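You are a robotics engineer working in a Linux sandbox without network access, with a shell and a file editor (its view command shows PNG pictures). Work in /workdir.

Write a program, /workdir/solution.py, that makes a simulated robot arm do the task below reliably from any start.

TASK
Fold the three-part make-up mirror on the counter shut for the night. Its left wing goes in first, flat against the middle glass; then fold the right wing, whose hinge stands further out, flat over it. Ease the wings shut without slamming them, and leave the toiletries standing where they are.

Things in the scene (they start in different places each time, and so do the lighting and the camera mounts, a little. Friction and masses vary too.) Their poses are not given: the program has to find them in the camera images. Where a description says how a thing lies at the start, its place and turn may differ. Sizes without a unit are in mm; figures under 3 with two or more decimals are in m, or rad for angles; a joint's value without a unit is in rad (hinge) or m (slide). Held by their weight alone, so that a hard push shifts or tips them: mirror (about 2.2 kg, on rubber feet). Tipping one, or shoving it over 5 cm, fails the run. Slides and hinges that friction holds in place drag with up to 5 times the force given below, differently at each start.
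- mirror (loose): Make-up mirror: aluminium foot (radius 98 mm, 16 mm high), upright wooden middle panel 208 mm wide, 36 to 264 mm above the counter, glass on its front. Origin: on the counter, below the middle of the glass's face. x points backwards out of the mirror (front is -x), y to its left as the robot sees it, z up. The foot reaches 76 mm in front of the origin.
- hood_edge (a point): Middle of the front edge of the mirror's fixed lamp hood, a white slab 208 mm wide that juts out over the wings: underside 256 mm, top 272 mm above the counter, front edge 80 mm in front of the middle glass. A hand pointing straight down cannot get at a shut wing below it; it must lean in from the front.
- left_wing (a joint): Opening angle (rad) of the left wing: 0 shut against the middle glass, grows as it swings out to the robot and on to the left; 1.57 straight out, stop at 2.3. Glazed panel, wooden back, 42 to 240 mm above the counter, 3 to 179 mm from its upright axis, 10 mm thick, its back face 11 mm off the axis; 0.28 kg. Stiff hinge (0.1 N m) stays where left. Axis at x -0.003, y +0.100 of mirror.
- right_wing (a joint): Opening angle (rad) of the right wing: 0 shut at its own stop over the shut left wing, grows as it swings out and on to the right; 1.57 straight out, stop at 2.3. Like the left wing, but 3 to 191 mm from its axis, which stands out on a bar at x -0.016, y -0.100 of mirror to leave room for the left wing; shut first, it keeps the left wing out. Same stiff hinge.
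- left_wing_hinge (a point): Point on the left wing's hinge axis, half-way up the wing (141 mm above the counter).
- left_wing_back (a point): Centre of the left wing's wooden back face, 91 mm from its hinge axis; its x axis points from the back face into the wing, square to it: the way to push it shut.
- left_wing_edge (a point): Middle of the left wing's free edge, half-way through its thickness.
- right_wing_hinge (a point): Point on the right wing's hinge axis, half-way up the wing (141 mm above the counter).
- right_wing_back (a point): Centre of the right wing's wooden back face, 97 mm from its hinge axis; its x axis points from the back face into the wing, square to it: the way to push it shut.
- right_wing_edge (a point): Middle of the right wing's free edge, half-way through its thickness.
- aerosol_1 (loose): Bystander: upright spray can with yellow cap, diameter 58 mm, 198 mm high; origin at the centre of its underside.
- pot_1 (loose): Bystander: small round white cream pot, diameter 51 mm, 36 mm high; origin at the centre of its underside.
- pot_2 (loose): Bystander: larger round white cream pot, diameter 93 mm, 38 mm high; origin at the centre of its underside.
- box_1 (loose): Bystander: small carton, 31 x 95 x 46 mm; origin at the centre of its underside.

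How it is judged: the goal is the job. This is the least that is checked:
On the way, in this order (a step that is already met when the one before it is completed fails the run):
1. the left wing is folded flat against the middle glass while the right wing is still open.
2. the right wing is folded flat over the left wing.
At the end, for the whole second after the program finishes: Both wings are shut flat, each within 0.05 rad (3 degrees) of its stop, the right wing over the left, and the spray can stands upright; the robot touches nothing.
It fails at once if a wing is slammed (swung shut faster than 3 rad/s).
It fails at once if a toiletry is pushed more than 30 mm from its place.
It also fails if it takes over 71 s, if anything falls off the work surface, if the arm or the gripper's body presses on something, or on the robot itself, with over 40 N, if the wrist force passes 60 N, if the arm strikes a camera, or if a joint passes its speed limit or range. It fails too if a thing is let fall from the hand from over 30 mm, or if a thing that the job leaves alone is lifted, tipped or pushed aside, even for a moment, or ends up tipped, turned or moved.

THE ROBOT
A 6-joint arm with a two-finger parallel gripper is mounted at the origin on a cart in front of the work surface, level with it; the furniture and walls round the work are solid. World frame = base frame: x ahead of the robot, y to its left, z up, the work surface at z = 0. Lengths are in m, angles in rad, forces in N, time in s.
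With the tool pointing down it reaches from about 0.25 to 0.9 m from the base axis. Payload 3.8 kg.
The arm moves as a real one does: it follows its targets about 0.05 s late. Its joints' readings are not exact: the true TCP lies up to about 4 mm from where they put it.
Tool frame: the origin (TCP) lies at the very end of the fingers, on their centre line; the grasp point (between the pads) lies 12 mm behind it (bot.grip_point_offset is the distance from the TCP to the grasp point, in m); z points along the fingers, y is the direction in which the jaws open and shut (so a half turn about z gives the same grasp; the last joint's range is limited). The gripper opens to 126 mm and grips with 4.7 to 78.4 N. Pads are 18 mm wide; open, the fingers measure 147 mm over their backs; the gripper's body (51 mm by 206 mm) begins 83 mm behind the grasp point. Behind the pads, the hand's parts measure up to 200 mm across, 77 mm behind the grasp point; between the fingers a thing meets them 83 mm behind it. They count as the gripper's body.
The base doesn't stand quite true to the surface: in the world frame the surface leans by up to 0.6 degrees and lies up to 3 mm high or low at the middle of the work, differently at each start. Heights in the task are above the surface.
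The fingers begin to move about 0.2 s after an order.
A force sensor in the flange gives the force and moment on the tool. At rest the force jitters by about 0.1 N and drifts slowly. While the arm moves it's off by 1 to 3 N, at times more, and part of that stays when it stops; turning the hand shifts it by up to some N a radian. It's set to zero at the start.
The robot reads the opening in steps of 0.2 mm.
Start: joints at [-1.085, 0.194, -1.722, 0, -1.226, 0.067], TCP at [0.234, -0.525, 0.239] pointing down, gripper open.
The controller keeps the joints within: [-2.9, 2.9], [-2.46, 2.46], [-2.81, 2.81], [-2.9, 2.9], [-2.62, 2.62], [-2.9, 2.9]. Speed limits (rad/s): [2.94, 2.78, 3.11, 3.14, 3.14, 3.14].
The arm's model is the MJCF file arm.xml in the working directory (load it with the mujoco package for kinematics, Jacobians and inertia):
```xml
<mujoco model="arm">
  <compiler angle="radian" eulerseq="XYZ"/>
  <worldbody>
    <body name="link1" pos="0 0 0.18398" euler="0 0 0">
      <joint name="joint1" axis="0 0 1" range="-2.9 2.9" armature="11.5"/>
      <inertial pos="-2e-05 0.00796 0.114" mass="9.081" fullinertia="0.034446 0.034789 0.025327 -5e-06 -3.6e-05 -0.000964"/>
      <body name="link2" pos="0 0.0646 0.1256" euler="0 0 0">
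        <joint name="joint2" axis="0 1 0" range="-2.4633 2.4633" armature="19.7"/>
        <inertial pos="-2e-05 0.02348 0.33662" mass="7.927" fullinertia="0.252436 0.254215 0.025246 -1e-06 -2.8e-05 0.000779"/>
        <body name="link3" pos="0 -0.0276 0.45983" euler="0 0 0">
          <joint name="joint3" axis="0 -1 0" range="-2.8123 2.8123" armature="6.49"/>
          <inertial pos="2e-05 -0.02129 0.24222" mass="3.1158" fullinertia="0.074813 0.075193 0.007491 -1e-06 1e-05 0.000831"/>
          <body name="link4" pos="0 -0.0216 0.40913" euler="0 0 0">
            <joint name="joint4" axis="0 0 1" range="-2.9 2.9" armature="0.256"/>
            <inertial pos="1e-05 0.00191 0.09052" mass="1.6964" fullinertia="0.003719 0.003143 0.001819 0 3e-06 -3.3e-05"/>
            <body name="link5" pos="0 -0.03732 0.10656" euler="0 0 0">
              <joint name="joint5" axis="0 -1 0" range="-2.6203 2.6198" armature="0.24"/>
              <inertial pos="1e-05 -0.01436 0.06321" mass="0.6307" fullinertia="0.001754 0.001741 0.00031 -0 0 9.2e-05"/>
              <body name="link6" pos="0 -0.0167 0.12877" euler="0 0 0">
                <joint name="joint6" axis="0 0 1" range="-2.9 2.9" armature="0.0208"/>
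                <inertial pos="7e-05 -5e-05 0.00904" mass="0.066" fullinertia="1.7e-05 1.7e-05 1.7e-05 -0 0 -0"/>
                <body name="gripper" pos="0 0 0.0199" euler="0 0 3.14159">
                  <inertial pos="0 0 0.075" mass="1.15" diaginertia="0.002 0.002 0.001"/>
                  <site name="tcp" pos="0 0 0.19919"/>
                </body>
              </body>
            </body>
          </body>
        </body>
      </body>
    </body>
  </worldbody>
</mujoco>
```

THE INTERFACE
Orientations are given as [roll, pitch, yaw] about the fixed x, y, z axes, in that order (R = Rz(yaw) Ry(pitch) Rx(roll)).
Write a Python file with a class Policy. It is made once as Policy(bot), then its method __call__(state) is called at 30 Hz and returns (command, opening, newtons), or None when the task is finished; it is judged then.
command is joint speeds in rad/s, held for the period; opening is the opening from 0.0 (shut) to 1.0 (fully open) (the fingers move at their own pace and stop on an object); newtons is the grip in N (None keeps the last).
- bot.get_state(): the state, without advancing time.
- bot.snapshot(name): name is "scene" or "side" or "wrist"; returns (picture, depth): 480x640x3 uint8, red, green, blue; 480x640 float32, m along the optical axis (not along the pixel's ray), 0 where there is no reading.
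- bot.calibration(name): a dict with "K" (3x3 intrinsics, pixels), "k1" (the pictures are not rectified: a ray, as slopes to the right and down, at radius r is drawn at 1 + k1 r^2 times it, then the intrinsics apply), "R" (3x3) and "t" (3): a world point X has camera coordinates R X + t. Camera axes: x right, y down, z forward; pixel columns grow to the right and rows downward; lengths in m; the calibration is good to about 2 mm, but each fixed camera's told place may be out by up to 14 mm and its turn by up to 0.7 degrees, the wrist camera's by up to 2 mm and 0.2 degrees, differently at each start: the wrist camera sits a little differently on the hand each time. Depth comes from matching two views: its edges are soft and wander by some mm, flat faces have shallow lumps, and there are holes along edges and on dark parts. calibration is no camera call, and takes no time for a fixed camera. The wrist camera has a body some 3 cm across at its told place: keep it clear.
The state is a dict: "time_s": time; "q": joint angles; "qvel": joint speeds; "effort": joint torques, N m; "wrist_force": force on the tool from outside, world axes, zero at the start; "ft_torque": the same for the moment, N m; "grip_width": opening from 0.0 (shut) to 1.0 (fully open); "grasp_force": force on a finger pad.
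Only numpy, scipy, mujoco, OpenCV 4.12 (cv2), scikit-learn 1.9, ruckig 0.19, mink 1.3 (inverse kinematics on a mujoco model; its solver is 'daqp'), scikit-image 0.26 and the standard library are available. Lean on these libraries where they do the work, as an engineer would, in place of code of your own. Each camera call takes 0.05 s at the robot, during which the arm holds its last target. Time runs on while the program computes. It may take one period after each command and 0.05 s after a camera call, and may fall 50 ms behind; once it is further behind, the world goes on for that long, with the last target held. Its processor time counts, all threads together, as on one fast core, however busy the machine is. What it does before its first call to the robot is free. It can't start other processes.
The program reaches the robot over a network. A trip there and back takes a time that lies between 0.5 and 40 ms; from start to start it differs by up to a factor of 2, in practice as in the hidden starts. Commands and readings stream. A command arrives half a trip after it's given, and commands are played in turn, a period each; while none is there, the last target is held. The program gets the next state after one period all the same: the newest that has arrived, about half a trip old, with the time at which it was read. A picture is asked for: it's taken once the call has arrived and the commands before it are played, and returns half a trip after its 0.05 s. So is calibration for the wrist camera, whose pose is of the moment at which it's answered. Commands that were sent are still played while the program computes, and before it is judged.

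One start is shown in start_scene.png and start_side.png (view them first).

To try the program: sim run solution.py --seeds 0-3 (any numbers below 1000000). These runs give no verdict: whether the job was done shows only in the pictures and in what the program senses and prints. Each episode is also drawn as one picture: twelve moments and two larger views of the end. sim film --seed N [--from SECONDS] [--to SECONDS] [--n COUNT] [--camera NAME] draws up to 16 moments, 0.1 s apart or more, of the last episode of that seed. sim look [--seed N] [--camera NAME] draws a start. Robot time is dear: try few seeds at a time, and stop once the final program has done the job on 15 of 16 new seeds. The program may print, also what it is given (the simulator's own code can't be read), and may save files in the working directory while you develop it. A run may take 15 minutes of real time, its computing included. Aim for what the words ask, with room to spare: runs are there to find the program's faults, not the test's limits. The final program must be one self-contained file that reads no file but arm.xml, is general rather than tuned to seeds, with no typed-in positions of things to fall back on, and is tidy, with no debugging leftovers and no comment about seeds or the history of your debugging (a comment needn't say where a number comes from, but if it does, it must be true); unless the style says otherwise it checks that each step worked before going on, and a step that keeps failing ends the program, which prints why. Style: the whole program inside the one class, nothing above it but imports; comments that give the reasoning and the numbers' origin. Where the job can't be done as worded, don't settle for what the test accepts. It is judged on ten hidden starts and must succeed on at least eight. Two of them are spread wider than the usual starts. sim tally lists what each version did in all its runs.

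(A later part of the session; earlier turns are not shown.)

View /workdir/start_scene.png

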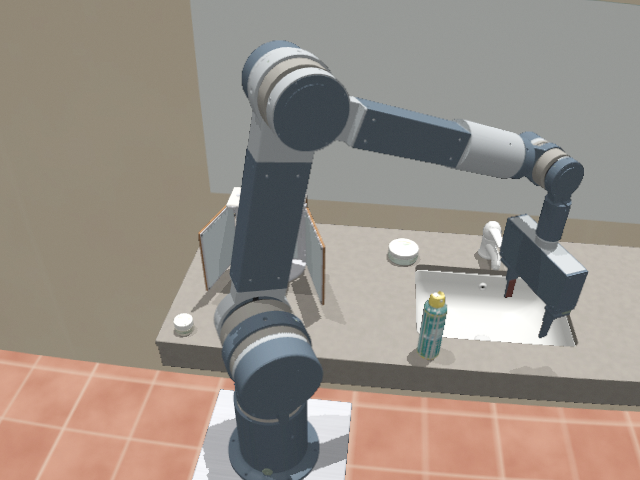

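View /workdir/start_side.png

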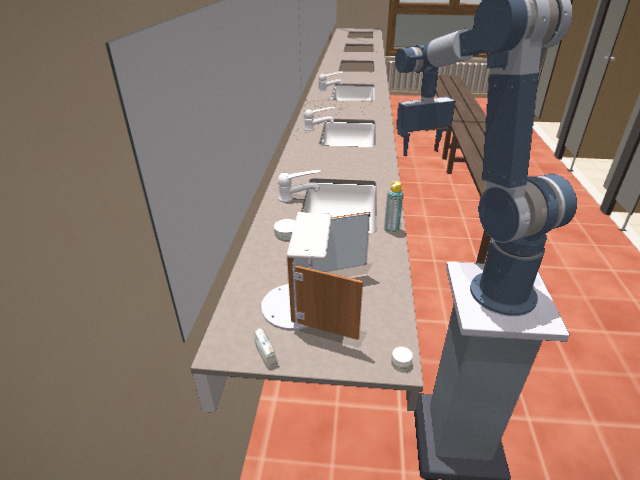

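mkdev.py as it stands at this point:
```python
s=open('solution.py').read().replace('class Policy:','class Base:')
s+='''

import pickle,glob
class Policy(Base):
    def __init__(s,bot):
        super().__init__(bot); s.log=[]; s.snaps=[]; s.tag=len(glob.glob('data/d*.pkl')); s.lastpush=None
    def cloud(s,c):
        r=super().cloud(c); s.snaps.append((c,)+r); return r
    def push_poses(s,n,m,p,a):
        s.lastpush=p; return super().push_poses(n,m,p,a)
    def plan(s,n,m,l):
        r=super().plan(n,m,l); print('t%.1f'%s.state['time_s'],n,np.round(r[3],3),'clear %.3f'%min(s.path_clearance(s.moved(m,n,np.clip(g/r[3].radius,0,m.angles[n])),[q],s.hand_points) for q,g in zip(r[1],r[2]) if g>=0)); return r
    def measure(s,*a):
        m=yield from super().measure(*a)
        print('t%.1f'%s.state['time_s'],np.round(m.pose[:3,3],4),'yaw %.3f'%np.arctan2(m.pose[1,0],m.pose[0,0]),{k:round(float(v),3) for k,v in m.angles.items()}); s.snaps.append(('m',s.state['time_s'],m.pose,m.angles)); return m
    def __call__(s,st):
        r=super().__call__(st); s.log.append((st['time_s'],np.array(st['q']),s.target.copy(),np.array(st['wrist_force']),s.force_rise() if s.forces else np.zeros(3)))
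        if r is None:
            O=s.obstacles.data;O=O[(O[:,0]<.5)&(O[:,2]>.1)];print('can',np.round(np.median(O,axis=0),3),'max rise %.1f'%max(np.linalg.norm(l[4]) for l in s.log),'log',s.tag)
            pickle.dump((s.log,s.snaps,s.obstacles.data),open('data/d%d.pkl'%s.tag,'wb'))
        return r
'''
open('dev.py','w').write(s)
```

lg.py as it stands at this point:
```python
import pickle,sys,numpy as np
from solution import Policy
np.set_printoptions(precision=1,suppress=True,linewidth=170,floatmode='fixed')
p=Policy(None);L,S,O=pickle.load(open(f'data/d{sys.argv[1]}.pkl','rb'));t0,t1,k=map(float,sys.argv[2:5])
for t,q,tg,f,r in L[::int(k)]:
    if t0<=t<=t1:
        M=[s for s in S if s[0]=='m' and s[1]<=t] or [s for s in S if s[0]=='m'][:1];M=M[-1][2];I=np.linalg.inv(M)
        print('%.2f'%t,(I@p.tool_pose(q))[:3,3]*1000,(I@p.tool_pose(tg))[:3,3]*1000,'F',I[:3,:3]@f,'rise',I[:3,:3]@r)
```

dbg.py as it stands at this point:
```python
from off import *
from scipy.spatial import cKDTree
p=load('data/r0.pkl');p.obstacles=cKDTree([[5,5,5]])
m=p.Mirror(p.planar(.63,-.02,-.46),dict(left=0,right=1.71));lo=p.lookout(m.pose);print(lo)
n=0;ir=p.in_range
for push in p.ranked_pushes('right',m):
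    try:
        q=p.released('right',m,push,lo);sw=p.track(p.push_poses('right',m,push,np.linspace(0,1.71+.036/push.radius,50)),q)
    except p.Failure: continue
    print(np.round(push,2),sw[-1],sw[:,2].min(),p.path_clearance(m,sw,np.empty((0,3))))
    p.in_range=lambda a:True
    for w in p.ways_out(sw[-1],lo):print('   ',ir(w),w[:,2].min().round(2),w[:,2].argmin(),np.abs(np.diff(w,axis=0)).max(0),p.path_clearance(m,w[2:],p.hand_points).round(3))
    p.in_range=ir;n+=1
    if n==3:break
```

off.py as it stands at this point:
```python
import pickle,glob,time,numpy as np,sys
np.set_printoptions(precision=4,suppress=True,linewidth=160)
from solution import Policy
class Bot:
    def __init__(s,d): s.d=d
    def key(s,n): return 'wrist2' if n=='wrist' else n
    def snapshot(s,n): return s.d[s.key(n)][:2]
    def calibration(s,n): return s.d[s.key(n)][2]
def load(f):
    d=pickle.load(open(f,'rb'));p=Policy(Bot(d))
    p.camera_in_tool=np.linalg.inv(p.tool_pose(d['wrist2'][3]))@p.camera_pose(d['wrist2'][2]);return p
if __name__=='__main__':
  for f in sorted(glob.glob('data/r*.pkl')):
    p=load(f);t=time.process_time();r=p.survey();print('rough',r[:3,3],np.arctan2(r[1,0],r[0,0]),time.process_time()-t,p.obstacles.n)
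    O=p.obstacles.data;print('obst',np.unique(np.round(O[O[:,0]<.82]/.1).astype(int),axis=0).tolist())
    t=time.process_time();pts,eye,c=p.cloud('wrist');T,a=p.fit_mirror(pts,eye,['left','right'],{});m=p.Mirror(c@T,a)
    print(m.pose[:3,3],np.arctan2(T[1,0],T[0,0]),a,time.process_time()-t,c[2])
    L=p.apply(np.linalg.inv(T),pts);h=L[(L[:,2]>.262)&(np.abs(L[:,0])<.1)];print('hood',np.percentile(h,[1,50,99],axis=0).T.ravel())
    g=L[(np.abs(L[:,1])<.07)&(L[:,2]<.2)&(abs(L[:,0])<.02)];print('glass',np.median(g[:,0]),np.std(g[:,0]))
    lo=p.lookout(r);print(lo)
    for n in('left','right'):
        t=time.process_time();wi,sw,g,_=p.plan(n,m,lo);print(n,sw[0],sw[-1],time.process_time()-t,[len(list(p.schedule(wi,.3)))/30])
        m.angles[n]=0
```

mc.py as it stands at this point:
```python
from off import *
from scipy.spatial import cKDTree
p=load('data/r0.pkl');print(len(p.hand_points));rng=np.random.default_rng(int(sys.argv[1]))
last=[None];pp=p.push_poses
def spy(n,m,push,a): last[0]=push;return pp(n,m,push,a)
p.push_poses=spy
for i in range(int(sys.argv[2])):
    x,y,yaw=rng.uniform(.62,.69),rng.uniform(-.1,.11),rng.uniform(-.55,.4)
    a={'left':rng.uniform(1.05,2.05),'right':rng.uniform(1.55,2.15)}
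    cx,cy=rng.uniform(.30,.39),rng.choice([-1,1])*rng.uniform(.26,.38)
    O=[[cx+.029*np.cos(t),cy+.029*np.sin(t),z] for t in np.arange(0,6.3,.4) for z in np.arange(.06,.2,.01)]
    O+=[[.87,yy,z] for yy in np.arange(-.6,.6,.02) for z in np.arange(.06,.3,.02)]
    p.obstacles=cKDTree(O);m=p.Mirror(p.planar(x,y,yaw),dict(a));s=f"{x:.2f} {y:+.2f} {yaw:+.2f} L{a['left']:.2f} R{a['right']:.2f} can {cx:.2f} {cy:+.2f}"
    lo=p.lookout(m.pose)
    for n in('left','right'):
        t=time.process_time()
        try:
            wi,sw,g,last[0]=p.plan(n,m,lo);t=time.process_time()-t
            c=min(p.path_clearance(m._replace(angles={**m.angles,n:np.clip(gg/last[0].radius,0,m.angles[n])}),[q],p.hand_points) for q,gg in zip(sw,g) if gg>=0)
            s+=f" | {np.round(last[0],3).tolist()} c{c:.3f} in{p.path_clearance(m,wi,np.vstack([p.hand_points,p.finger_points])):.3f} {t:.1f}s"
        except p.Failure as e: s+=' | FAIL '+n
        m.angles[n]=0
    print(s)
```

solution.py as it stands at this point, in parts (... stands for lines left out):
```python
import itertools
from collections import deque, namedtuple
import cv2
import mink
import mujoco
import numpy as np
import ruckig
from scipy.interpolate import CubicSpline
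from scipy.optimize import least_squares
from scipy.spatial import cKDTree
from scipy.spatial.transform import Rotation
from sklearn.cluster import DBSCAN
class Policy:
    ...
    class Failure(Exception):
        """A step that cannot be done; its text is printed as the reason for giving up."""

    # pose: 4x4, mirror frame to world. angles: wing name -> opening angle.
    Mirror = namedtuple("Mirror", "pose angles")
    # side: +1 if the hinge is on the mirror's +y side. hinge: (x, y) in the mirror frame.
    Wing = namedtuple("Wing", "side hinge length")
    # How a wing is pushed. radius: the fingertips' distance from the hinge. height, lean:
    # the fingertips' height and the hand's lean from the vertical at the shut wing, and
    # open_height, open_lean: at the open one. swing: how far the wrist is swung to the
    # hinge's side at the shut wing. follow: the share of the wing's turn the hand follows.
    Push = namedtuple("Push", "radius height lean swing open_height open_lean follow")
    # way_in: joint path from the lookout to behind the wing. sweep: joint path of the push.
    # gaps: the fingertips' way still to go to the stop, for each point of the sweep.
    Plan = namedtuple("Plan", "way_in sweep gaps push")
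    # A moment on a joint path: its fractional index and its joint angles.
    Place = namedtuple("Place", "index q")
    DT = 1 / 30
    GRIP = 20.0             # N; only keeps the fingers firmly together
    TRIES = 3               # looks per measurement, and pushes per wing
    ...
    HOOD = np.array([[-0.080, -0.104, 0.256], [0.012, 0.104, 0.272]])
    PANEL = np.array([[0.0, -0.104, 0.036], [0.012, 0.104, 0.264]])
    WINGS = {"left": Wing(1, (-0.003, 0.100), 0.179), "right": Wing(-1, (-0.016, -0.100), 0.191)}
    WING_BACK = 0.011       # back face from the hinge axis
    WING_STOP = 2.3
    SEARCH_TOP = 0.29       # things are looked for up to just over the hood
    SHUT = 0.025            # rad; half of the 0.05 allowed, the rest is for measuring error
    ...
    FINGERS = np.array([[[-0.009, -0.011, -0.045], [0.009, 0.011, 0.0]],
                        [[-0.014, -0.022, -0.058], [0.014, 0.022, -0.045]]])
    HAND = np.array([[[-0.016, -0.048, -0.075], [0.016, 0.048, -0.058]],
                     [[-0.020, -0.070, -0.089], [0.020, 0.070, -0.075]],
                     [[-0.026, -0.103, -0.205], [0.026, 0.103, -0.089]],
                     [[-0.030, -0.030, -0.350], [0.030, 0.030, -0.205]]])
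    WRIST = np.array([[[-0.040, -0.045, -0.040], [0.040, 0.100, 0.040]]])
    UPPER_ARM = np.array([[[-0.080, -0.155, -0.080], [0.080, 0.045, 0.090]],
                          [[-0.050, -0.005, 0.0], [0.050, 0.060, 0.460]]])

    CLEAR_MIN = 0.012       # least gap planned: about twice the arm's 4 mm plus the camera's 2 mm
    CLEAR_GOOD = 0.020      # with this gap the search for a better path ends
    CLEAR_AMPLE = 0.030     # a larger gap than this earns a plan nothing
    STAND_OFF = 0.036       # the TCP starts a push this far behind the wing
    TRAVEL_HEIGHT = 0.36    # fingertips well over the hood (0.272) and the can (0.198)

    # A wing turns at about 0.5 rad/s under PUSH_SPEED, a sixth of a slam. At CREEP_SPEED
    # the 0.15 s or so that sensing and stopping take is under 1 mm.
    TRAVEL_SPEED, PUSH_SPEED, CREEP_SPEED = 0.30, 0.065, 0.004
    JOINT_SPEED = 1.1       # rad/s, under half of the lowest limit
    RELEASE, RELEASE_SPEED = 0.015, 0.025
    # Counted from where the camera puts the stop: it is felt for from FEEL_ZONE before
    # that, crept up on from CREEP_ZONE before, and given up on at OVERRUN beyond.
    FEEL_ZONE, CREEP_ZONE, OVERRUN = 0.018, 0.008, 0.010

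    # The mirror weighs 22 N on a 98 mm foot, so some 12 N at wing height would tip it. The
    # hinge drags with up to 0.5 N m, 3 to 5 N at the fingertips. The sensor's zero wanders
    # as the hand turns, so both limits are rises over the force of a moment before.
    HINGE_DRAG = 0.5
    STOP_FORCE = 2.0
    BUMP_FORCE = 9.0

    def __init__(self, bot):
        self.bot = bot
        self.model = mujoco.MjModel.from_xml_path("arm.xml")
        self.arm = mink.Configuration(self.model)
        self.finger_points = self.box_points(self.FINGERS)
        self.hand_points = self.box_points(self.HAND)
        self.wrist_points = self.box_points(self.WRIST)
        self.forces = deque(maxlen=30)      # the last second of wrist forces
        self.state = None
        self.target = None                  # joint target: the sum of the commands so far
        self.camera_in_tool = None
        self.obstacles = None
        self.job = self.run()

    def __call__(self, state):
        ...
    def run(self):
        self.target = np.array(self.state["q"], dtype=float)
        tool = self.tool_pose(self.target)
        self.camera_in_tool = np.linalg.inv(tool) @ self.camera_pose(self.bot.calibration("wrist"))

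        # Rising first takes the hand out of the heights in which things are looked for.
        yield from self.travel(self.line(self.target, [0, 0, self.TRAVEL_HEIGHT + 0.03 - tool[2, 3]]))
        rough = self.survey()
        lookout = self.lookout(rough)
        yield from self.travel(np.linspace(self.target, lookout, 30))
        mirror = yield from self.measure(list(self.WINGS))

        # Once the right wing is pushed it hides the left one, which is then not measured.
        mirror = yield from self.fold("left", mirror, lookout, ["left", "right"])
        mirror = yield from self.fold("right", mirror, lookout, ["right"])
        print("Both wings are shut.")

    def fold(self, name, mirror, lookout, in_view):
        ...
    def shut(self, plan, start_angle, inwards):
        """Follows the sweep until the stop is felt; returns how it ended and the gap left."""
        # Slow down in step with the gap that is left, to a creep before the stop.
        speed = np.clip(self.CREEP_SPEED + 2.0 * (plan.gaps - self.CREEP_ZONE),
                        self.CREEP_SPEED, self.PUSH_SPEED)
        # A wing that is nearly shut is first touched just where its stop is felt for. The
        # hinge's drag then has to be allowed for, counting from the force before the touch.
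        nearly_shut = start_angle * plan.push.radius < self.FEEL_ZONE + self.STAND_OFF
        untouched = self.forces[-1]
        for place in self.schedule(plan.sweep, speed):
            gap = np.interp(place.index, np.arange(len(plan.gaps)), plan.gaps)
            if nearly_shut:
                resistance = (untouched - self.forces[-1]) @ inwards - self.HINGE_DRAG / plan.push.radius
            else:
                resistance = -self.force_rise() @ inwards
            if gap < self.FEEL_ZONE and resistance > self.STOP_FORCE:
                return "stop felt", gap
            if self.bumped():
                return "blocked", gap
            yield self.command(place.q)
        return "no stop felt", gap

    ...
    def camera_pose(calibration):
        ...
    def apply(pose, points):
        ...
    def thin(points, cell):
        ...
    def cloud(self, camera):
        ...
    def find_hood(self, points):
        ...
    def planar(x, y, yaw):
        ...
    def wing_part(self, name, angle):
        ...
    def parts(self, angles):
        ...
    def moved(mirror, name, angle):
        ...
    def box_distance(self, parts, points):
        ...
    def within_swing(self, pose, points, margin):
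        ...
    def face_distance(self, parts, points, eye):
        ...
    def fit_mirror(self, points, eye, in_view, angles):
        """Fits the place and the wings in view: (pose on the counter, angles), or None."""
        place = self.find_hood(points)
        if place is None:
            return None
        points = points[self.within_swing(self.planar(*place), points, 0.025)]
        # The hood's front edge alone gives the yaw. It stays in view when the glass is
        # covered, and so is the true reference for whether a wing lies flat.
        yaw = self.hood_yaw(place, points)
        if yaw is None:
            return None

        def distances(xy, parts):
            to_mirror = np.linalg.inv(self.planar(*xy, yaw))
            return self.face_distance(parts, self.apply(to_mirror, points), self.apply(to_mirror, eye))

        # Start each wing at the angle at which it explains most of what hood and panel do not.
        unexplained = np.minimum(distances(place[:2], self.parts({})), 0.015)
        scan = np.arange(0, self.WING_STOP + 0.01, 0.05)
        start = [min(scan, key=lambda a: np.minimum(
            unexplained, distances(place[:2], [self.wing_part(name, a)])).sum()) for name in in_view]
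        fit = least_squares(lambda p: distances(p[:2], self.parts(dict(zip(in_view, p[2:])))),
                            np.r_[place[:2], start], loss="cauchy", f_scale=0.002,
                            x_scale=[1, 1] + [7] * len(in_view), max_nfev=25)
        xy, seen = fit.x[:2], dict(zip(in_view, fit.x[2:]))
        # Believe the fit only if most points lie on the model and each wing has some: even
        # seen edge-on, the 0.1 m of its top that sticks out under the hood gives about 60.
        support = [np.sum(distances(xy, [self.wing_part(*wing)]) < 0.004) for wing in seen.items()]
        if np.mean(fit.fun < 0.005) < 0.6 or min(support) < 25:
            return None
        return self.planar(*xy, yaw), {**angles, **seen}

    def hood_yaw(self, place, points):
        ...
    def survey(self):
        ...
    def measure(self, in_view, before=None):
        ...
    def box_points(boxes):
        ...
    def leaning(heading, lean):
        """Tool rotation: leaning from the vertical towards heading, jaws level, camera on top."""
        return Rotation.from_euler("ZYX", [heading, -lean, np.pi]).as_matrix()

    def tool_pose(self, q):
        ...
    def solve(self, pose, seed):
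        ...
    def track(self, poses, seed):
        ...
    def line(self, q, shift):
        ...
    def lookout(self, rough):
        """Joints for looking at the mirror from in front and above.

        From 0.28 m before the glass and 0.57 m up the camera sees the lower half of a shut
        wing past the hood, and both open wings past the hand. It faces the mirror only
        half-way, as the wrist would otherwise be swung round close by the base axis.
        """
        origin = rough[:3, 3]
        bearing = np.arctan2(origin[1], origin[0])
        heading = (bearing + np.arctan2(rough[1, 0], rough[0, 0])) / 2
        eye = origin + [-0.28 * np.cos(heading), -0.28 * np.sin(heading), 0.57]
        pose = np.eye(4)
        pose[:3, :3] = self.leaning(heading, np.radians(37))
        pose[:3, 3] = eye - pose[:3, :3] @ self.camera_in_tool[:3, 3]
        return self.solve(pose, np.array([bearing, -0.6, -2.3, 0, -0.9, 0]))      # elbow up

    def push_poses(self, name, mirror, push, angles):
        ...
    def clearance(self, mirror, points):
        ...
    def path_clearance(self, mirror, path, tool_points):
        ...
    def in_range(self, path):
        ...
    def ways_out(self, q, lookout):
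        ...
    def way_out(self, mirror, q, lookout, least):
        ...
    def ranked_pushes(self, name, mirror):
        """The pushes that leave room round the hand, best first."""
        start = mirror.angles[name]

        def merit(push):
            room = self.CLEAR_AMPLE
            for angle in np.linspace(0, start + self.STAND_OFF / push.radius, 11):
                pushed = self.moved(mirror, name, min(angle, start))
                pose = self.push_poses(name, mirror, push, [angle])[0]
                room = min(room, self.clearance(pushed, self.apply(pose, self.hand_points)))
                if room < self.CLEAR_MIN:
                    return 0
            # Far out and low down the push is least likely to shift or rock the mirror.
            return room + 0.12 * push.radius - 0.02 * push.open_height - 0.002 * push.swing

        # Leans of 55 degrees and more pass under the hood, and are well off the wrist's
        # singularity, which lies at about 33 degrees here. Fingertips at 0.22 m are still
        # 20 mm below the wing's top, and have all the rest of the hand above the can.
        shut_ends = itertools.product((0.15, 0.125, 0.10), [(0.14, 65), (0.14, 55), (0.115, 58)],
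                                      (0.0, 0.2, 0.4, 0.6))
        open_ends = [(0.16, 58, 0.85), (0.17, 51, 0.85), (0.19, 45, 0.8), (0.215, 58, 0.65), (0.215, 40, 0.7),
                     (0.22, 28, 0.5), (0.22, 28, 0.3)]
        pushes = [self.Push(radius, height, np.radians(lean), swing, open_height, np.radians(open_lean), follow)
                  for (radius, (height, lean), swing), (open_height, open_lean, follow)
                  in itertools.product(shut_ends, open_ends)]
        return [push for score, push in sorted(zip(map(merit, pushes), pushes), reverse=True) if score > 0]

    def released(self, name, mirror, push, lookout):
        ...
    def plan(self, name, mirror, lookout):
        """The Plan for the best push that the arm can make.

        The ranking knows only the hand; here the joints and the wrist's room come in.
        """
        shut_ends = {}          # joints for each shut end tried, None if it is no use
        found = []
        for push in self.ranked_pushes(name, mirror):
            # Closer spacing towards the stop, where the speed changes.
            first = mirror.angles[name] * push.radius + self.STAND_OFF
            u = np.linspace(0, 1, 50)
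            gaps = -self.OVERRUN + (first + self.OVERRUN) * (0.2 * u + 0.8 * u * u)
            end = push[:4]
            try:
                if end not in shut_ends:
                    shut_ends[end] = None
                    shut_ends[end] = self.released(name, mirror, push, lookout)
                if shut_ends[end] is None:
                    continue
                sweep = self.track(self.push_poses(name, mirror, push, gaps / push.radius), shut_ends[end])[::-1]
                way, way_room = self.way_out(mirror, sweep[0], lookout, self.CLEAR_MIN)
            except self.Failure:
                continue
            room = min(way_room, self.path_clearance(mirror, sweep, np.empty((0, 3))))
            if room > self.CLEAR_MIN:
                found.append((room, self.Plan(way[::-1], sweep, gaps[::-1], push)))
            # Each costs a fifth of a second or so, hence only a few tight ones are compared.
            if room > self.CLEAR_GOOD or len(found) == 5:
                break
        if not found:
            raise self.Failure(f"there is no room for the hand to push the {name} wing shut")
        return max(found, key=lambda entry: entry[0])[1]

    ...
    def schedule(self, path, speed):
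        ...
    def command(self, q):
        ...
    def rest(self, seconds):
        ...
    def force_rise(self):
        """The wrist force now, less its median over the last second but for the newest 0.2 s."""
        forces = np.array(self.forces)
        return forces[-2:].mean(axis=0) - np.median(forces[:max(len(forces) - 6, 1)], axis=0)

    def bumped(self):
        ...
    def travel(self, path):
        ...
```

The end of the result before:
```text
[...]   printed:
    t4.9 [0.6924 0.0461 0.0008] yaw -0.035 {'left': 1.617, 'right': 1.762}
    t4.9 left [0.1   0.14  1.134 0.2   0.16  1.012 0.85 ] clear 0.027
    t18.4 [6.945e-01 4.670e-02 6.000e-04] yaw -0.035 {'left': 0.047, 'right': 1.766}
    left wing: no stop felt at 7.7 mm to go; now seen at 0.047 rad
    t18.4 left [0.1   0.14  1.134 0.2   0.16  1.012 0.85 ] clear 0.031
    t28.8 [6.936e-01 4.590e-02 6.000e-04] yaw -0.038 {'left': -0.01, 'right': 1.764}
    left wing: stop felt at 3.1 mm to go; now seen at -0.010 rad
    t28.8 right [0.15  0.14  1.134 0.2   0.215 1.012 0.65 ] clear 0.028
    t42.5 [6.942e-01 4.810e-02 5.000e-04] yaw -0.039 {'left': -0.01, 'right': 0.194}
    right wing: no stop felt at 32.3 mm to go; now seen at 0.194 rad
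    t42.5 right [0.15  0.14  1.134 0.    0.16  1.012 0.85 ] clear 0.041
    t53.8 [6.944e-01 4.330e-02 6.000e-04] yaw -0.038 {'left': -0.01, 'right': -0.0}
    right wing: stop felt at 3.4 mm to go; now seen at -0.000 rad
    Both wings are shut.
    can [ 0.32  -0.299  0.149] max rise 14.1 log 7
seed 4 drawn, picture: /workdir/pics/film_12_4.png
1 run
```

```bash
cd /workdir; python - <<'E'
s=open('solution.py').read()
def rep(a,b):
    global s
    assert a in s,a
    s=s.replace(a,b)
rep('''self.bot.calibration("wrist"))

''','''self.bot.calibration("wrist"))
        # The wrist camera's body, some 30 mm across, is kept clear like the rest of the hand.
        camera_box = self.camera_in_tool[:3, 3] + [[-0.018], [0.018]]
        self.hand_points = self.box_points([*self.HAND, camera_box])

''')
rep('''        self.hand_points = self.box_points(self.HAND)
        self.wrist_points = self.box_points(self.WRIST)
''','''        self.wrist_points = self.box_points(self.WRIST)
        self.hand_points = None
''')
rep("A wing turns at about 0.5 rad/s under PUSH_SPEED, a sixth of a slam. At CREEP_SPEED","PUSH_SPEED turns a wing at 0.65 rad/s at most; a slam is 3 rad/s. At CREEP_SPEED")
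rep("    RELEASE, RELEASE_SPEED = 0.015, 0.025\n","    RELEASE, RELEASE_SPEED = 0.015, 0.025       # backing off a wing; joint friction eats some 5 mm\n")
rep("0.018, 0.008, 0.010","0.018, 0.009, 0.010")
rep("seen edge-on, the 0.1 m of its top that sticks out under the hood gives about 60.","seen edge-on, the 0.1 m of its top that is clear of the hood fills 60 cells of 4 mm.")
rep("    HINGE_DRAG = 0.5\n    STOP_FORCE = 2.0\n    BUMP_FORCE = 9.0\n","    HINGE_DRAG = 0.5\n    STOP_FORCE = 2.0        # over the drag, when the wing lies on its stop\n    BUMP_FORCE = 9.0        # more than drag and sensor error together: something is in the way\n")
rep('''        yield from self.travel(np.linspace(self.target, lookout, 30))
''','''        # Both ends of this swing, and so the whole of it, are at about travelling height.
        yield from self.travel(np.linspace(self.target, lookout, 30))
''')
rep('''        shut_ends = itertools.product((0.15, 0.125, 0.10), [(0.14, 65), (0.14, 55), (0.115, 58)],
                                      (0.0, 0.2, 0.4, 0.6))
        open_ends = [(0.16, 58, 0.85), (0.17, 51, 0.85), (0.19, 45, 0.8), (0.215, 58, 0.65), (0.215, 40, 0.7),
                     (0.22, 28, 0.5), (0.22, 28, 0.3)]
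        pushes = [self.Push(radius, height, np.radians(lean), swing, open_height, np.radians(open_lean), follow)
                  for (radius, (height, lean), swing), (open_height, open_lean, follow)
                  in itertools.product(shut_ends, open_ends)]
''','''        radii, swings = (0.15, 0.125, 0.10), (0.0, 0.2, 0.4, 0.6)
        shut_ends = [(0.14, 65), (0.14, 55), (0.115, 58)]                       # height, lean
        open_ends = [(0.16, 58, 0.85), (0.17, 51, 0.85), (0.19, 45, 0.8),       # height, lean, follow
                     (0.215, 58, 0.65), (0.215, 40, 0.7), (0.22, 28, 0.5), (0.22, 28, 0.3)]
        pushes = [self.Push(radius, *shut, swing, *opened) for radius, shut, swing, opened
                  in itertools.product(radii, shut_ends, swings, open_ends)]
''')
rep('self.leaning(heading, np.radians(37))','self.leaning(heading, 37)')
rep('''"""Tool rotation: leaning from the vertical towards heading, jaws level, camera on top."""
        return Rotation.from_euler("ZYX", [heading, -lean, np.pi]).as_matrix()''','''"""Tool rotation: lean degrees from the vertical towards heading, jaws level, camera on top."""
        return Rotation.from_euler("ZYX", [heading, -np.radians(lean), np.pi]).as_matrix()''')
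rep("""    # the fingertips' height and the hand's lean from the vertical at the shut wing, and
    # open_height, open_lean: at the open one. swing: how far the wrist is swung to the
    # hinge's side at the shut wing. follow: the share of the wing's turn the hand follows.""","""    # their height and the hand's lean from the vertical (degrees) at the shut wing, and
    # open_height, open_lean: at the open one. swing: how far (rad) the wrist is swung to the
    # hinge's side at the shut wing. follow: the share of the wing's turn the hand follows.""")
rep('''                sweep = self.track(self.push_poses(name, mirror, push, gaps / push.radius), shut_ends[end])[::-1]
''','''                poses = self.push_poses(name, mirror, push, gaps / push.radius)
                sweep = self.track(poses, shut_ends[end])[::-1]
''')
rep("            end = push[:4]\n","            end = push.radius, push.height, push.lean, push.swing\n")
open('solution.py','w').write(s)
s=open('off.py').read()
s=s.replace("[2]);return p","[2]);p.hand_points=p.box_points([*p.HAND,p.camera_in_tool[:3,3]+[[-.018],[.018]]]);return p");open('off.py','w').write(s)
s=open('mc.py').read()
s=s.replace("uniform(.62,.69)","uniform(.61,.72)").replace("    for n in('left','right'):","    q0=p.line(np.array([-1.085,.194,-1.722,0,-1.226,.067]),[0,0,.151])[-1];s+=' zmin %.3f'%min(p.apply(p.tool_pose(q),np.vstack([p.hand_points,p.finger_points]))[:,2].min() for q in np.linspace(q0,lo,15))\n    for n in('left','right'):");open('mc.py','w').write(s)
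E
export OMP_NUM_THREADS=1; for i in 1 2 3 4; do python mc.py 1$i 35 > mc$i.txt & done; wait; cat mc?.txt | grep -E "FAIL|c-|c0.00|in0.0[01]| [5-9]\..s"; cat mc?.txt | wc -l; grep -oh "zmin [0-9.]*" mc?.txt | sort | head -2
```

```text
0.61 -0.02 -0.40 L2.05 R1.64 can 0.32 +0.27 zmin 0.373 | [0.1, 0.115, 58.0, 0.2, 0.215, 40.0, 0.7] c0.014 in0.016 1.2s | [0.125, 0.14, 55.0, 0.2, 0.17, 51.0, 0.85] c0.022 in0.029 2.5s
0.69 -0.01 -0.54 L1.88 R1.84 can 0.38 -0.32 zmin 0.373 | [0.125, 0.14, 65.0, 0.4, 0.22, 28.0, 0.5] c0.015 in0.019 0.6s | [0.15, 0.14, 65.0, 0.2, 0.16, 58.0, 0.85] c0.029 in0.029 1.5s
0.62 +0.03 -0.04 L1.29 R1.71 can 0.33 +0.28 zmin 0.373 | [0.1, 0.14, 65.0, 0.2, 0.17, 51.0, 0.85] c0.026 in0.015 0.5s | [0.125, 0.14, 65.0, 0.2, 0.16, 58.0, 0.85] c0.026 in0.022 1.6s
0.66 +0.02 +0.40 L1.95 R1.64 can 0.38 +0.36 zmin 0.373 | [0.1, 0.14, 65.0, 0.4, 0.16, 58.0, 0.85] c0.024 in0.019 0.4s | [0.15, 0.14, 65.0, 0.2, 0.16, 58.0, 0.85] c0.031 in0.030 1.1s
0.68 -0.07 -0.50 L1.98 R1.55 can 0.31 -0.38 zmin 0.373 | [0.1, 0.14, 65.0, 0.4, 0.22, 28.0, 0.3] c0.009 in0.021 0.3s | [0.15, 0.14, 65.0, 0.2, 0.16, 58.0, 0.85] c0.032 in0.030 1.3s
144
zmin 0.373
zmin 0.373
```

```bash
cd /workdir; sim run solution.py --seeds 100-105
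```

```text
seed 100: ran (40.71 s, 2.87 s of it while the program computed)
  peaks (forces smoothed over 0.04 s; joint_speed as a share of its limit): {'wrist_N': 7.35, 'joint_speed': 0.41}
  printed:
    left wing: stop felt at -1.2 mm to go; now seen at -0.010 rad
    right wing: stop felt at 0.7 mm to go; now seen at 0.011 rad
    Both wings are shut.
seed 101: ran (39.69 s, 4.03 s of it while the program computed)
  peaks (forces smoothed over 0.04 s; joint_speed as a share of its limit): {'wrist_N': 8.5, 'joint_speed': 0.41}
  printed:
    left wing: stop felt at 0.1 mm to go; now seen at -0.006 rad
    right wing: stop felt at 2.4 mm to go; now seen at -0.002 rad
    Both wings are shut.
seed 102: ran (38.61 s, 3.12 s of it while the program computed)
  peaks (forces smoothed over 0.04 s; joint_speed as a share of its limit): {'wrist_N': 12.64, 'joint_speed': 0.41}
  printed:
    left wing: stop felt at 1.4 mm to go; now seen at -0.010 rad
    right wing: stop felt at 4.3 mm to go; now seen at 0.008 rad
    Both wings are shut.
seed 103: ran (39.68 s, 3.76 s of it while the program computed)
  peaks (forces smoothed over 0.04 s; joint_speed as a share of its limit): {'wrist_N': 10.32, 'joint_speed': 0.41}
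  printed:
    left wing: stop felt at -1.3 mm to go; now seen at 0.006 rad
    right wing: stop felt at 1.2 mm to go; now seen at -0.007 rad
    Both wings are shut.
seed 104: ran (39.98 s, 3.85 s of it while the program computed)
  peaks (forces smoothed over 0.04 s; joint_speed as a share of its limit): {'wrist_N': 7.56, 'joint_speed': 0.41}
  printed:
    left wing: stop felt at -0.4 mm to go; now seen at -0.011 rad
    right wing: stop felt at 1.7 mm to go; now seen at -0.002 rad
    Both wings are shut.
seed 105: ran (9.88 s, 0.78 s of it while the program computed)
  peaks (forces smoothed over 0.04 s; joint_speed as a share of its limit): {'wrist_N': 3.8, 'joint_speed': 0.36}
  printed:
    Giving up: the hand met something on its way
seed 100 drawn, picture: /workdir/pics/film_18_100.png
seed 101 drawn, picture: /workdir/pics/film_18_101.png
seed 102 drawn, picture: /workdir/pics/film_18_102.png
seed 103 drawn, picture: /workdir/pics/film_18_103.png
seed 104 drawn, picture: /workdir/pics/film_18_104.png
seed 105 drawn, picture: /workdir/pics/film_18_105.png
6 run
```

View /workdir/pics/film_18_105.png

```bash
cd /workdir; python mkdev.py; sim run dev.py --seeds 105; python lg.py 8 4 10 2
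```

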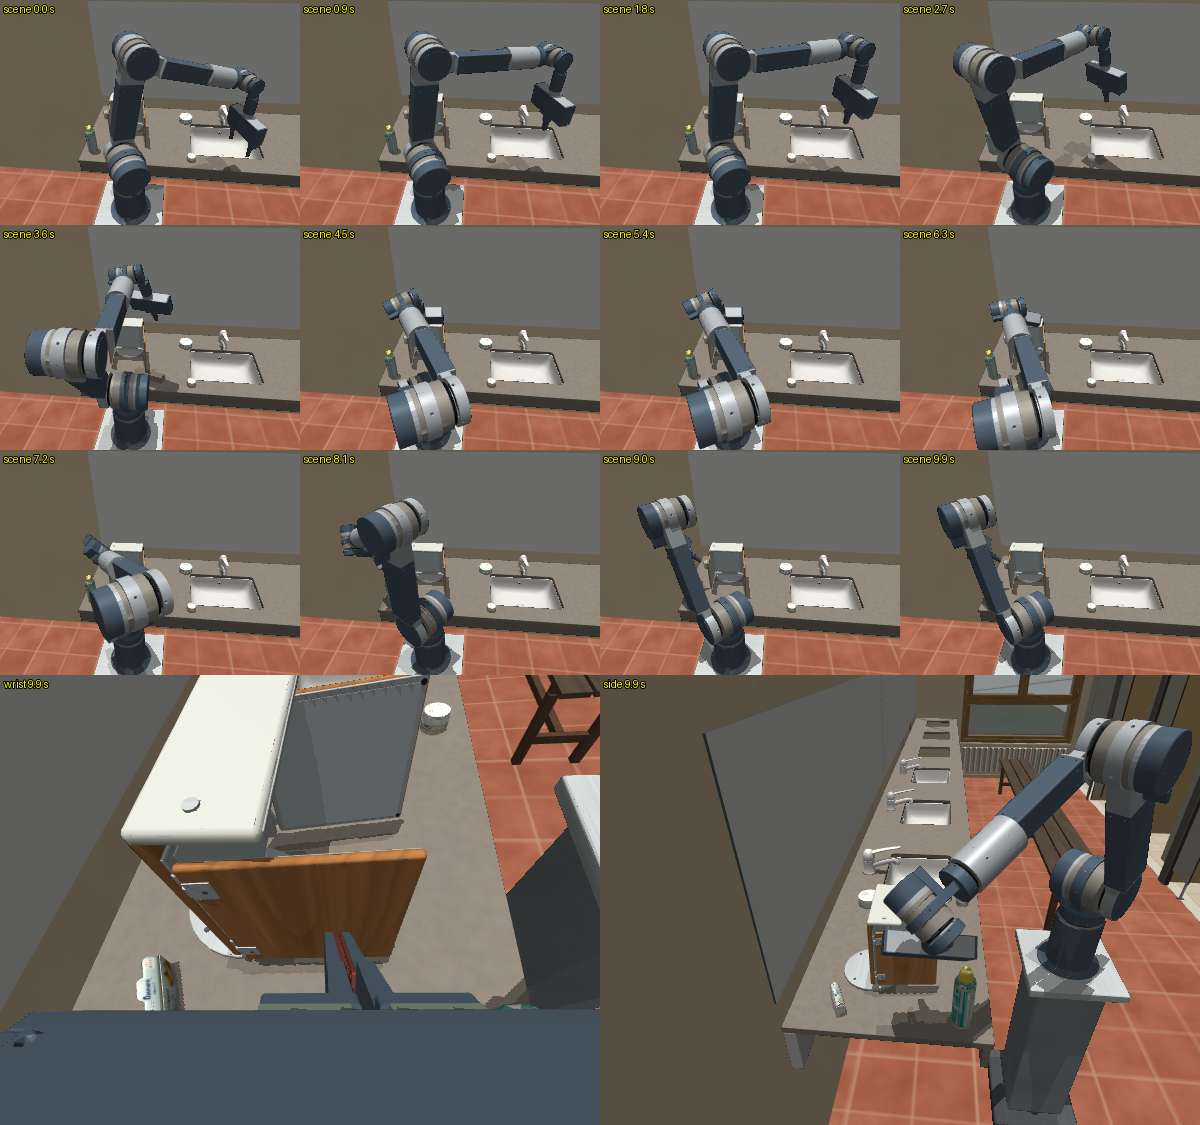

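```text
seed 105: ran (9.92 s, 0.88 s of it while the program computed)
  peaks (forces smoothed over 0.04 s; joint_speed as a share of its limit): {'wrist_N': 4.19, 'joint_speed': 0.36}
  printed:
    t4.9 [0.6252 0.1077 0.0077] yaw 0.001 {'left': 1.475, 'right': 1.715}
    t4.9 left [ 0.125  0.14  65.     0.4    0.19  45.     0.8  ] clear 0.023
    Giving up: the hand met something on its way
    can [0.351 0.303 0.149] max rise 9.1 log 8
seed 105 drawn, picture: /workdir/pics/film_19_105.png
1 run
4.03 [-213.4 -116.8  389.7] [-219.5  -88.6  382.2] F [-9.4 -1.2 -3.4] rise [-3.5 -2.0 -1.3]
4.10 [-217.9  -98.5  386.3] [-224.0  -73.6  379.2] F [-9.7 -1.2 -4.5] rise [-3.8 -1.8 -1.7]
4.17 [-222.6  -81.9  383.0] [-228.0  -61.0  376.5] F [-9.7 -1.8 -3.4] rise [-3.3 -2.6 -1.4]
4.23 [-227.3  -67.4  380.0] [-231.5  -51.1  374.3] F [-10.6  -1.2  -4.6] rise [-3.7 -2.6 -2.0]
4.30 [-231.3  -55.6  377.4] [-234.3  -43.6  372.6] F [-10.7  -1.4  -3.6] rise [-3.4 -1.5 -1.2]
4.37 [-234.6  -46.5  375.4] [-236.2  -38.7  371.4] F [-9.9 -2.1 -4.7] rise [-3.0 -2.1 -1.4]
4.43 [-237.1  -40.0  373.9] [-237.3  -35.9  370.7] F [-10.9  -2.6  -4.7] rise [-2.2 -2.0 -1.5]
4.50 [-238.2  -35.9  373.2] [-237.7  -34.7  370.4] F [-10.7  -3.0  -4.5] rise [-2.2 -2.1 -1.2]
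4.57 [-238.5  -34.1  372.6] [-237.9  -34.4  370.3] F [-10.3  -2.7  -4.9] rise [-1.2 -1.9 -1.3]
4.63 [-238.3  -33.8  372.5] [-237.9  -34.4  370.3] F [-10.1  -3.2  -4.6] rise [-0.5 -1.8 -1.1]
4.70 [-238.1  -33.8  372.7] [-237.9  -34.4  370.3] F [-10.6  -3.0  -4.6] rise [-0.7 -1.7 -0.8]
4.77 [-238.0  -33.7  372.8] [-237.9  -34.4  370.3] F [-10.4  -3.0  -4.5] rise [-0.6 -1.8 -0.6]
4.83 [-237.9  -33.7  372.8] [-237.9  -34.4  370.3] F [-10.5  -3.0  -4.5] rise [-0.5 -1.3 -0.4]
4.90 [-237.8  -33.7  372.9] [-237.9  -34.4  370.3] F [-10.4  -3.0  -4.6] rise [-0.3 -1.0 -0.2]
5.76 [-237.7  -34.3  371.3] [-237.8  -34.3  370.4] F [-10.6  -3.0  -4.5] rise [-0.4 -0.5 -0.1]
5.83 [-237.7  -34.3  371.4] [-237.6  -33.7  370.4] F [-10.7  -2.8  -4.5] rise [-0.3 -0.3  0.0]
5.89 [-237.4  -34.3  371.5] [-236.9  -32.2  370.7] F [-10.6  -2.7  -4.9] rise [-0.0 -0.0 -0.2]
5.96 [-236.1  -34.2  372.4] [-235.6  -29.2  371.1] F [-10.9  -2.5  -4.6] rise [-0.5  0.3 -0.0]
6.03 [-234.7  -32.0  372.0] [-233.5  -24.5  371.8] F [-10.9  -3.4  -4.5] rise [-0.3 -0.8  0.3]
6.09 [-233.2  -27.4  371.0] [-230.7  -18.0  372.6] F [-10.5  -2.8  -4.2] rise [-0.2  0.1  0.4]
6.16 [-230.8  -21.8  371.3] [-227.1   -9.8  373.6] F [-10.6  -3.2  -4.0] rise [-0.0 -0.5  0.2]
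6.22 [-227.6  -14.6  372.3] [-222.9   -0.0  374.8] F [-10.6  -3.9  -5.1] rise [-0.4 -0.5 -0.1]
6.29 [-223.7   -5.8  373.8] [-218.1   11.0  375.8] F [-11.4  -4.1  -5.1] rise [-0.6 -1.2  0.1]
6.36 [-219.1    4.3  375.3] [-212.9   22.7  376.8] F [-10.9  -4.2  -4.7] rise [-0.4 -1.3 -0.2]
6.42 [-214.1   15.3  376.7] [-207.7   34.7  377.5] F [-11.3  -3.5  -4.1] rise [-0.7 -0.6 -0.2]
6.49 [-208.9   26.6  377.5] [-202.5   46.5  378.0] F [-11.3  -5.0  -4.8] rise [-1.1 -1.4  0.1]
6.56 [-203.8   37.9  377.9] [-197.5   57.9  378.2] F [-11.8  -5.2  -5.3] rise [-0.9 -2.4 -0.9]
6.62 [-198.8   49.1  377.9] [-192.6   69.0  378.1] F [-11.5  -5.9  -6.2] rise [-1.1 -2.7 -1.3]
6.69 [-194.0   59.5  379.4] [-187.9   79.7  377.7] F [-11.4  -5.8  -5.6] rise [-0.8 -2.2 -1.0]
6.76 [-188.7   68.5  380.9] [-183.3   90.0  377.0] F [-11.3  -5.1  -5.7] rise [-0.9 -1.6 -0.8]
6.83 [-183.7   77.9  381.0] [-178.8   99.9  376.1] F [-11.6  -6.4  -6.0] rise [-0.6 -1.8 -1.3]
6.89 [-179.0   87.6  380.1] [-174.6  109.4  374.8] F [-11.4  -5.2  -6.8] rise [-0.6 -1.6 -2.1]
6.96 [-174.4   97.2  378.8] [-170.4  118.6  373.2] F [-11.4  -5.8  -7.2] rise [-0.2 -1.6 -2.1]
7.03 [-170.1  106.5  377.1] [-166.5  127.2  371.2] F [-11.2  -4.8  -6.9] rise [ 0.4 -0.6 -1.6]
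7.09 [-165.9  115.5  375.3] [-162.6  135.5  369.0] F [-12.3  -5.9  -6.7] rise [-0.7 -0.6 -1.2]
7.16 [-162.0  124.0  373.0] [-159.0  143.3  366.4] F [-11.0  -5.7  -5.7] rise [ 0.2 -0.6 -1.0]
7.22 [-158.9  131.6  367.9] [-155.5  150.7  363.5] F [-11.8  -5.0  -6.1] rise [-0.4 -0.1 -0.8]
7.29 [-156.4  138.6  361.7] [-152.2  157.5  360.2] F [-11.3  -5.2  -7.6] rise [ 0.0 -0.0 -1.8]
7.36 [-153.4  145.4  357.3] [-149.0  163.9  356.6] F [-11.1  -4.8  -7.3] rise [ 0.4  0.5 -1.7]
7.42 [-150.0  152.0  354.2] [-146.0  169.8  352.7] F [-11.1  -4.6  -6.6] rise [ 0.4  1.0 -0.6]
7.49 [-146.8  158.2  351.1] [-143.2  175.1  348.3] F [-11.3  -3.5  -6.2] rise [0.2 1.7 0.2]
7.56 [-143.8  163.9  347.4] [-140.5  179.9  343.6] F [-12.1  -3.4  -6.0] rise [-0.3  1.8  0.5]
7.62 [-141.1  169.0  343.0] [-138.0  184.1  338.4] F [-10.9  -2.5  -6.3] rise [0.2 2.4 0.6]
7.69 [-138.5  173.5  338.4] [-135.7  187.7  332.9] F [-10.5  -2.5  -6.6] rise [0.9 2.7 0.0]
7.76 [-136.2  177.5  333.4] [-133.6  190.7  327.0] F [-10.7  -1.3  -6.0] rise [0.7 3.5 0.5]
7.83 [-134.0  180.8  327.9] [-131.6  193.0  320.6] F [-11.0  -0.7  -6.4] rise [0.3 4.1 0.4]
7.89 [-132.0  183.6  322.1] [-129.9  194.6  313.8] F [-9.8 -0.6 -6.1] rise [1.4 4.2 0.6]
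7.96 [-130.2  185.7  315.9] [-128.3  195.4  306.5] F [-9.6 -0.1 -5.5] rise [1.9 4.4 1.3]
8.03 [-128.6  187.1  309.2] [-126.9  195.5  298.7] F [-8.8  0.8 -4.9] rise [2.6 4.2 1.4]
8.09 [-127.2  187.8  302.0] [-125.7  194.7  290.4] F [-8.5  0.7 -5.7] rise [2.4 4.3 1.1]
8.16 [-126.0  187.8  294.3] [-124.7  192.9  281.6] F [-7.8  1.3 -4.9] rise [2.9 4.4 0.9]
8.22 [-125.8  188.2  286.0] [-123.9  190.2  272.2] F [-7.0  2.3 -5.6] rise [3.9 3.8 0.7]
8.29 [-126.0  188.2  277.2] [-123.3  186.4  262.2] F [-7.5  3.1 -5.3] rise [3.1 5.6 0.3]
8.36 [-125.8  186.2  267.9] [-122.9  181.4  251.6] F [-6.1  3.6 -5.8] rise [3.9 4.8 0.3]
8.43 [-125.5  182.6  257.9] [-122.7  175.3  240.7] F [-4.9  3.4 -4.4] rise [5.2 4.5 1.2]
8.49 [-125.1  177.7  247.4] [-122.7  168.3  229.9] F [-3.4  4.6 -5.8] rise [6.1 5.1 0.5]
8.56 [-124.4  171.6  236.6] [-122.8  160.9  219.8] F [-1.5  5.0 -4.4] rise [6.8 5.2 0.9]
```

```bash
cd /workdir; cat > dbg.py <<'E'
import pickle,numpy as np,glob
from solution import Policy
p=Policy(None)
for k in range(1,9):
    L,S,O=pickle.load(open(f'data/d{k}.pkl','rb'));F=np.array([l[3] for l in L]);T=np.array([p.tool_pose(l[1]) for l in L]);M=[s for s in S if s[0]=='m'][0][2]
    X=p.apply(np.linalg.inv(M),T[:,:3,3]);v=np.r_[0,np.linalg.norm(np.diff(X,axis=0),axis=1)*30];o=''
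    for n,skip in((30,6),(14,5)):
        R=np.array([F[max(i-1,0):i+1].mean(0)-np.median(F[max(i-n+1,0):max(i-skip+1,1)],0) for i in range(len(F))]);N=np.linalg.norm(R,axis=1)
        from scipy.ndimage import uniform_filter1d as u
        vs=u(v,5);free=(X[:,2]>.23)|(vs>.1);sw=~free&(X[:,0]<-.05)&(vs>.04)
        o+=' | win %d travel %.1f sweep %.1f'%(n,N[free].max(),N[sw].max() if sw.any() else 0)
    print(k,o)
E
python dbg.py
```

```text
1  | win 30 travel 3.1 sweep 4.9 | win 14 travel 2.5 sweep 4.1
2  | win 30 travel 5.6 sweep 5.1 | win 14 travel 3.9 sweep 4.5
3  | win 30 travel 2.7 sweep 6.4 | win 14 travel 2.4 sweep 5.9
4  | win 30 travel 7.8 sweep 8.7 | win 14 travel 4.8 sweep 5.1
5  | win 30 travel 4.9 sweep 6.2 | win 14 travel 3.0 sweep 5.9
6  | win 30 travel 8.9 sweep 6.8 | win 14 travel 5.9 sweep 3.8
7  | win 30 travel 5.7 sweep 5.3 | win 14 travel 3.8 sweep 3.8
8  | win 30 travel 9.1 sweep 0.0 | win 14 travel 5.9 sweep 0.0
```

```bash
cd /workdir; python - <<'E'
s=open('solution.py').read()
def rep(a,b):
    global s
    assert a in s,a
    s=s.replace(a,b)
rep("deque(maxlen=30)      # the last second of wrist forces","deque(maxlen=14)      # the last half second of wrist forces")
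rep('''over the last second but for the newest 0.2 s."""''','''of about 0.3 s ago."""''')
rep("len(forces) - 6, 1)","len(forces) - 5, 1)")
rep("0.018, 0.009, 0.010","0.013, 0.009, 0.010")
rep('''    # as the hand turns, so both limits are rises over the force of a moment before.
''','''    # as the hand turns (up to 6 N in 0.3 s was measured while travelling), so both limits
    # are rises over the force of a moment before.
''')
rep("BUMP_FORCE = 9.0        # more than drag and sensor error together: something is in the way","BUMP_FORCE = 12.0       # twice that wander, and over the drag: something is in the way")
rep('''        nearly_shut = start_angle * plan.push.radius < self.FEEL_ZONE + self.STAND_OFF
''','''        touch = start_angle * plan.push.radius
        nearly_shut = touch < 2 * self.FEEL_ZONE
''')
rep('''            if nearly_shut:
''','''            if gap > touch + self.FEEL_ZONE:
                untouched = self.forces[-1]
            if nearly_shut:
''')
open('solution.py','w').write(s)
E
sim run solution.py --seeds 105; sim run solution.py --seeds 200-207
```

```text
seed 105: ran (39.99 s, 4.07 s of it while the program computed)
  peaks (forces smoothed over 0.04 s; joint_speed as a share of its limit): {'wrist_N': 9.15, 'joint_speed': 0.41}
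  printed:
    left wing: stop felt at 0.2 mm to go; now seen at -0.008 rad
    right wing: stop felt at 1.9 mm to go; now seen at 0.003 rad
    Both wings are shut.
seed 105 drawn, picture: /workdir/pics/film_20_105.png
1 run
seed 200: ran (40.72 s, 4.7 s of it while the program computed)
  peaks (forces smoothed over 0.04 s; joint_speed as a share of its limit): {'wrist_N': 8.97, 'joint_speed': 0.41}
  printed:
    left wing: stop felt at -0.4 mm to go; now seen at 0.000 rad
    right wing: stop felt at 2.8 mm to go; now seen at -0.005 rad
    Both wings are shut.
seed 201: ran (40.45 s, 5.16 s of it while the program computed)
  peaks (forces smoothed over 0.04 s; joint_speed as a share of its limit): {'wrist_N': 7.58, 'joint_speed': 0.41}
  printed:
    left wing: stop felt at -0.2 mm to go; now seen at 0.006 rad
    right wing: stop felt at 3.0 mm to go; now seen at -0.002 rad
    Both wings are shut.
seed 202: ran (41.43 s, 6.0 s of it while the program computed)
  peaks (forces smoothed over 0.04 s; joint_speed as a share of its limit): {'wrist_N': 13.46, 'joint_speed': 0.41}
  printed:
    left wing: stop felt at -1.2 mm to go; now seen at 0.003 rad
    right wing: stop felt at 2.5 mm to go; now seen at -0.001 rad
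    Both wings are shut.
seed 203: ran (41.19 s, 5.98 s of it while the program computed)
  peaks (forces smoothed over 0.04 s; joint_speed as a share of its limit): {'wrist_N': 9.08, 'joint_speed': 0.41}
  printed:
    left wing: stop felt at 0.3 mm to go; now seen at 0.004 rad
    right wing: stop felt at 3.3 mm to go; now seen at 0.002 rad
    Both wings are shut.
seed 204: ran (41.28 s, 6.41 s of it while the program computed)
  peaks (forces smoothed over 0.04 s; joint_speed as a share of its limit): {'wrist_N': 10.85, 'joint_speed': 0.41}
  printed:
    left wing: stop felt at -0.5 mm to go; now seen at -0.006 rad
    right wing: stop felt at 1.9 mm to go; now seen at 0.005 rad
    Both wings are shut.
seed 205: ran (39.38 s, 4.91 s of it while the program computed)
  peaks (forces smoothed over 0.04 s; joint_speed as a share of its limit): {'wrist_N': 8.02, 'joint_speed': 0.41}
  printed:
    left wing: stop felt at -0.0 mm to go; now seen at 0.002 rad
    right wing: stop felt at 3.9 mm to go; now seen at -0.004 rad
    Both wings are shut.
seed 206: ran (39.59 s, 4.2 s of it while the program computed)
  peaks (forces smoothed over 0.04 s; joint_speed as a share of its limit): {'wrist_N': 7.72, 'joint_speed': 0.41}
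  printed:
    left wing: stop felt at 0.4 mm to go; now seen at 0.000 rad
    right wing: stop felt at 3.1 mm to go; now seen at -0.001 rad
    Both wings are shut.
seed 207: ran (39.31 s, 4.54 s of it while the program computed)
  peaks (forces smoothed over 0.04 s; joint_speed as a share of its limit): {'wrist_N': 13.07, 'joint_speed': 0.41}
  printed:
    left wing: stop felt at 0.5 mm to go; now seen at 0.003 rad
    right wing: stop felt at 5.3 mm to go; now seen at -0.005 rad
    Both wings are shut.
seed 200 drawn, picture: /workdir/pics/film_28_200.png
seed 201 drawn, picture: /workdir/pics/film_28_201.png
seed 202 drawn, picture: /workdir/pics/film_28_202.png
seed 203 drawn, picture: /workdir/pics/film_28_203.png
seed 204 drawn, picture: /workdir/pics/film_28_204.png
seed 205 drawn, picture: /workdir/pics/film_28_205.png
seed 206 drawn, picture: /workdir/pics/film_28_206.png
seed 207 drawn, picture: /workdir/pics/film_28_207.png
8 run
```

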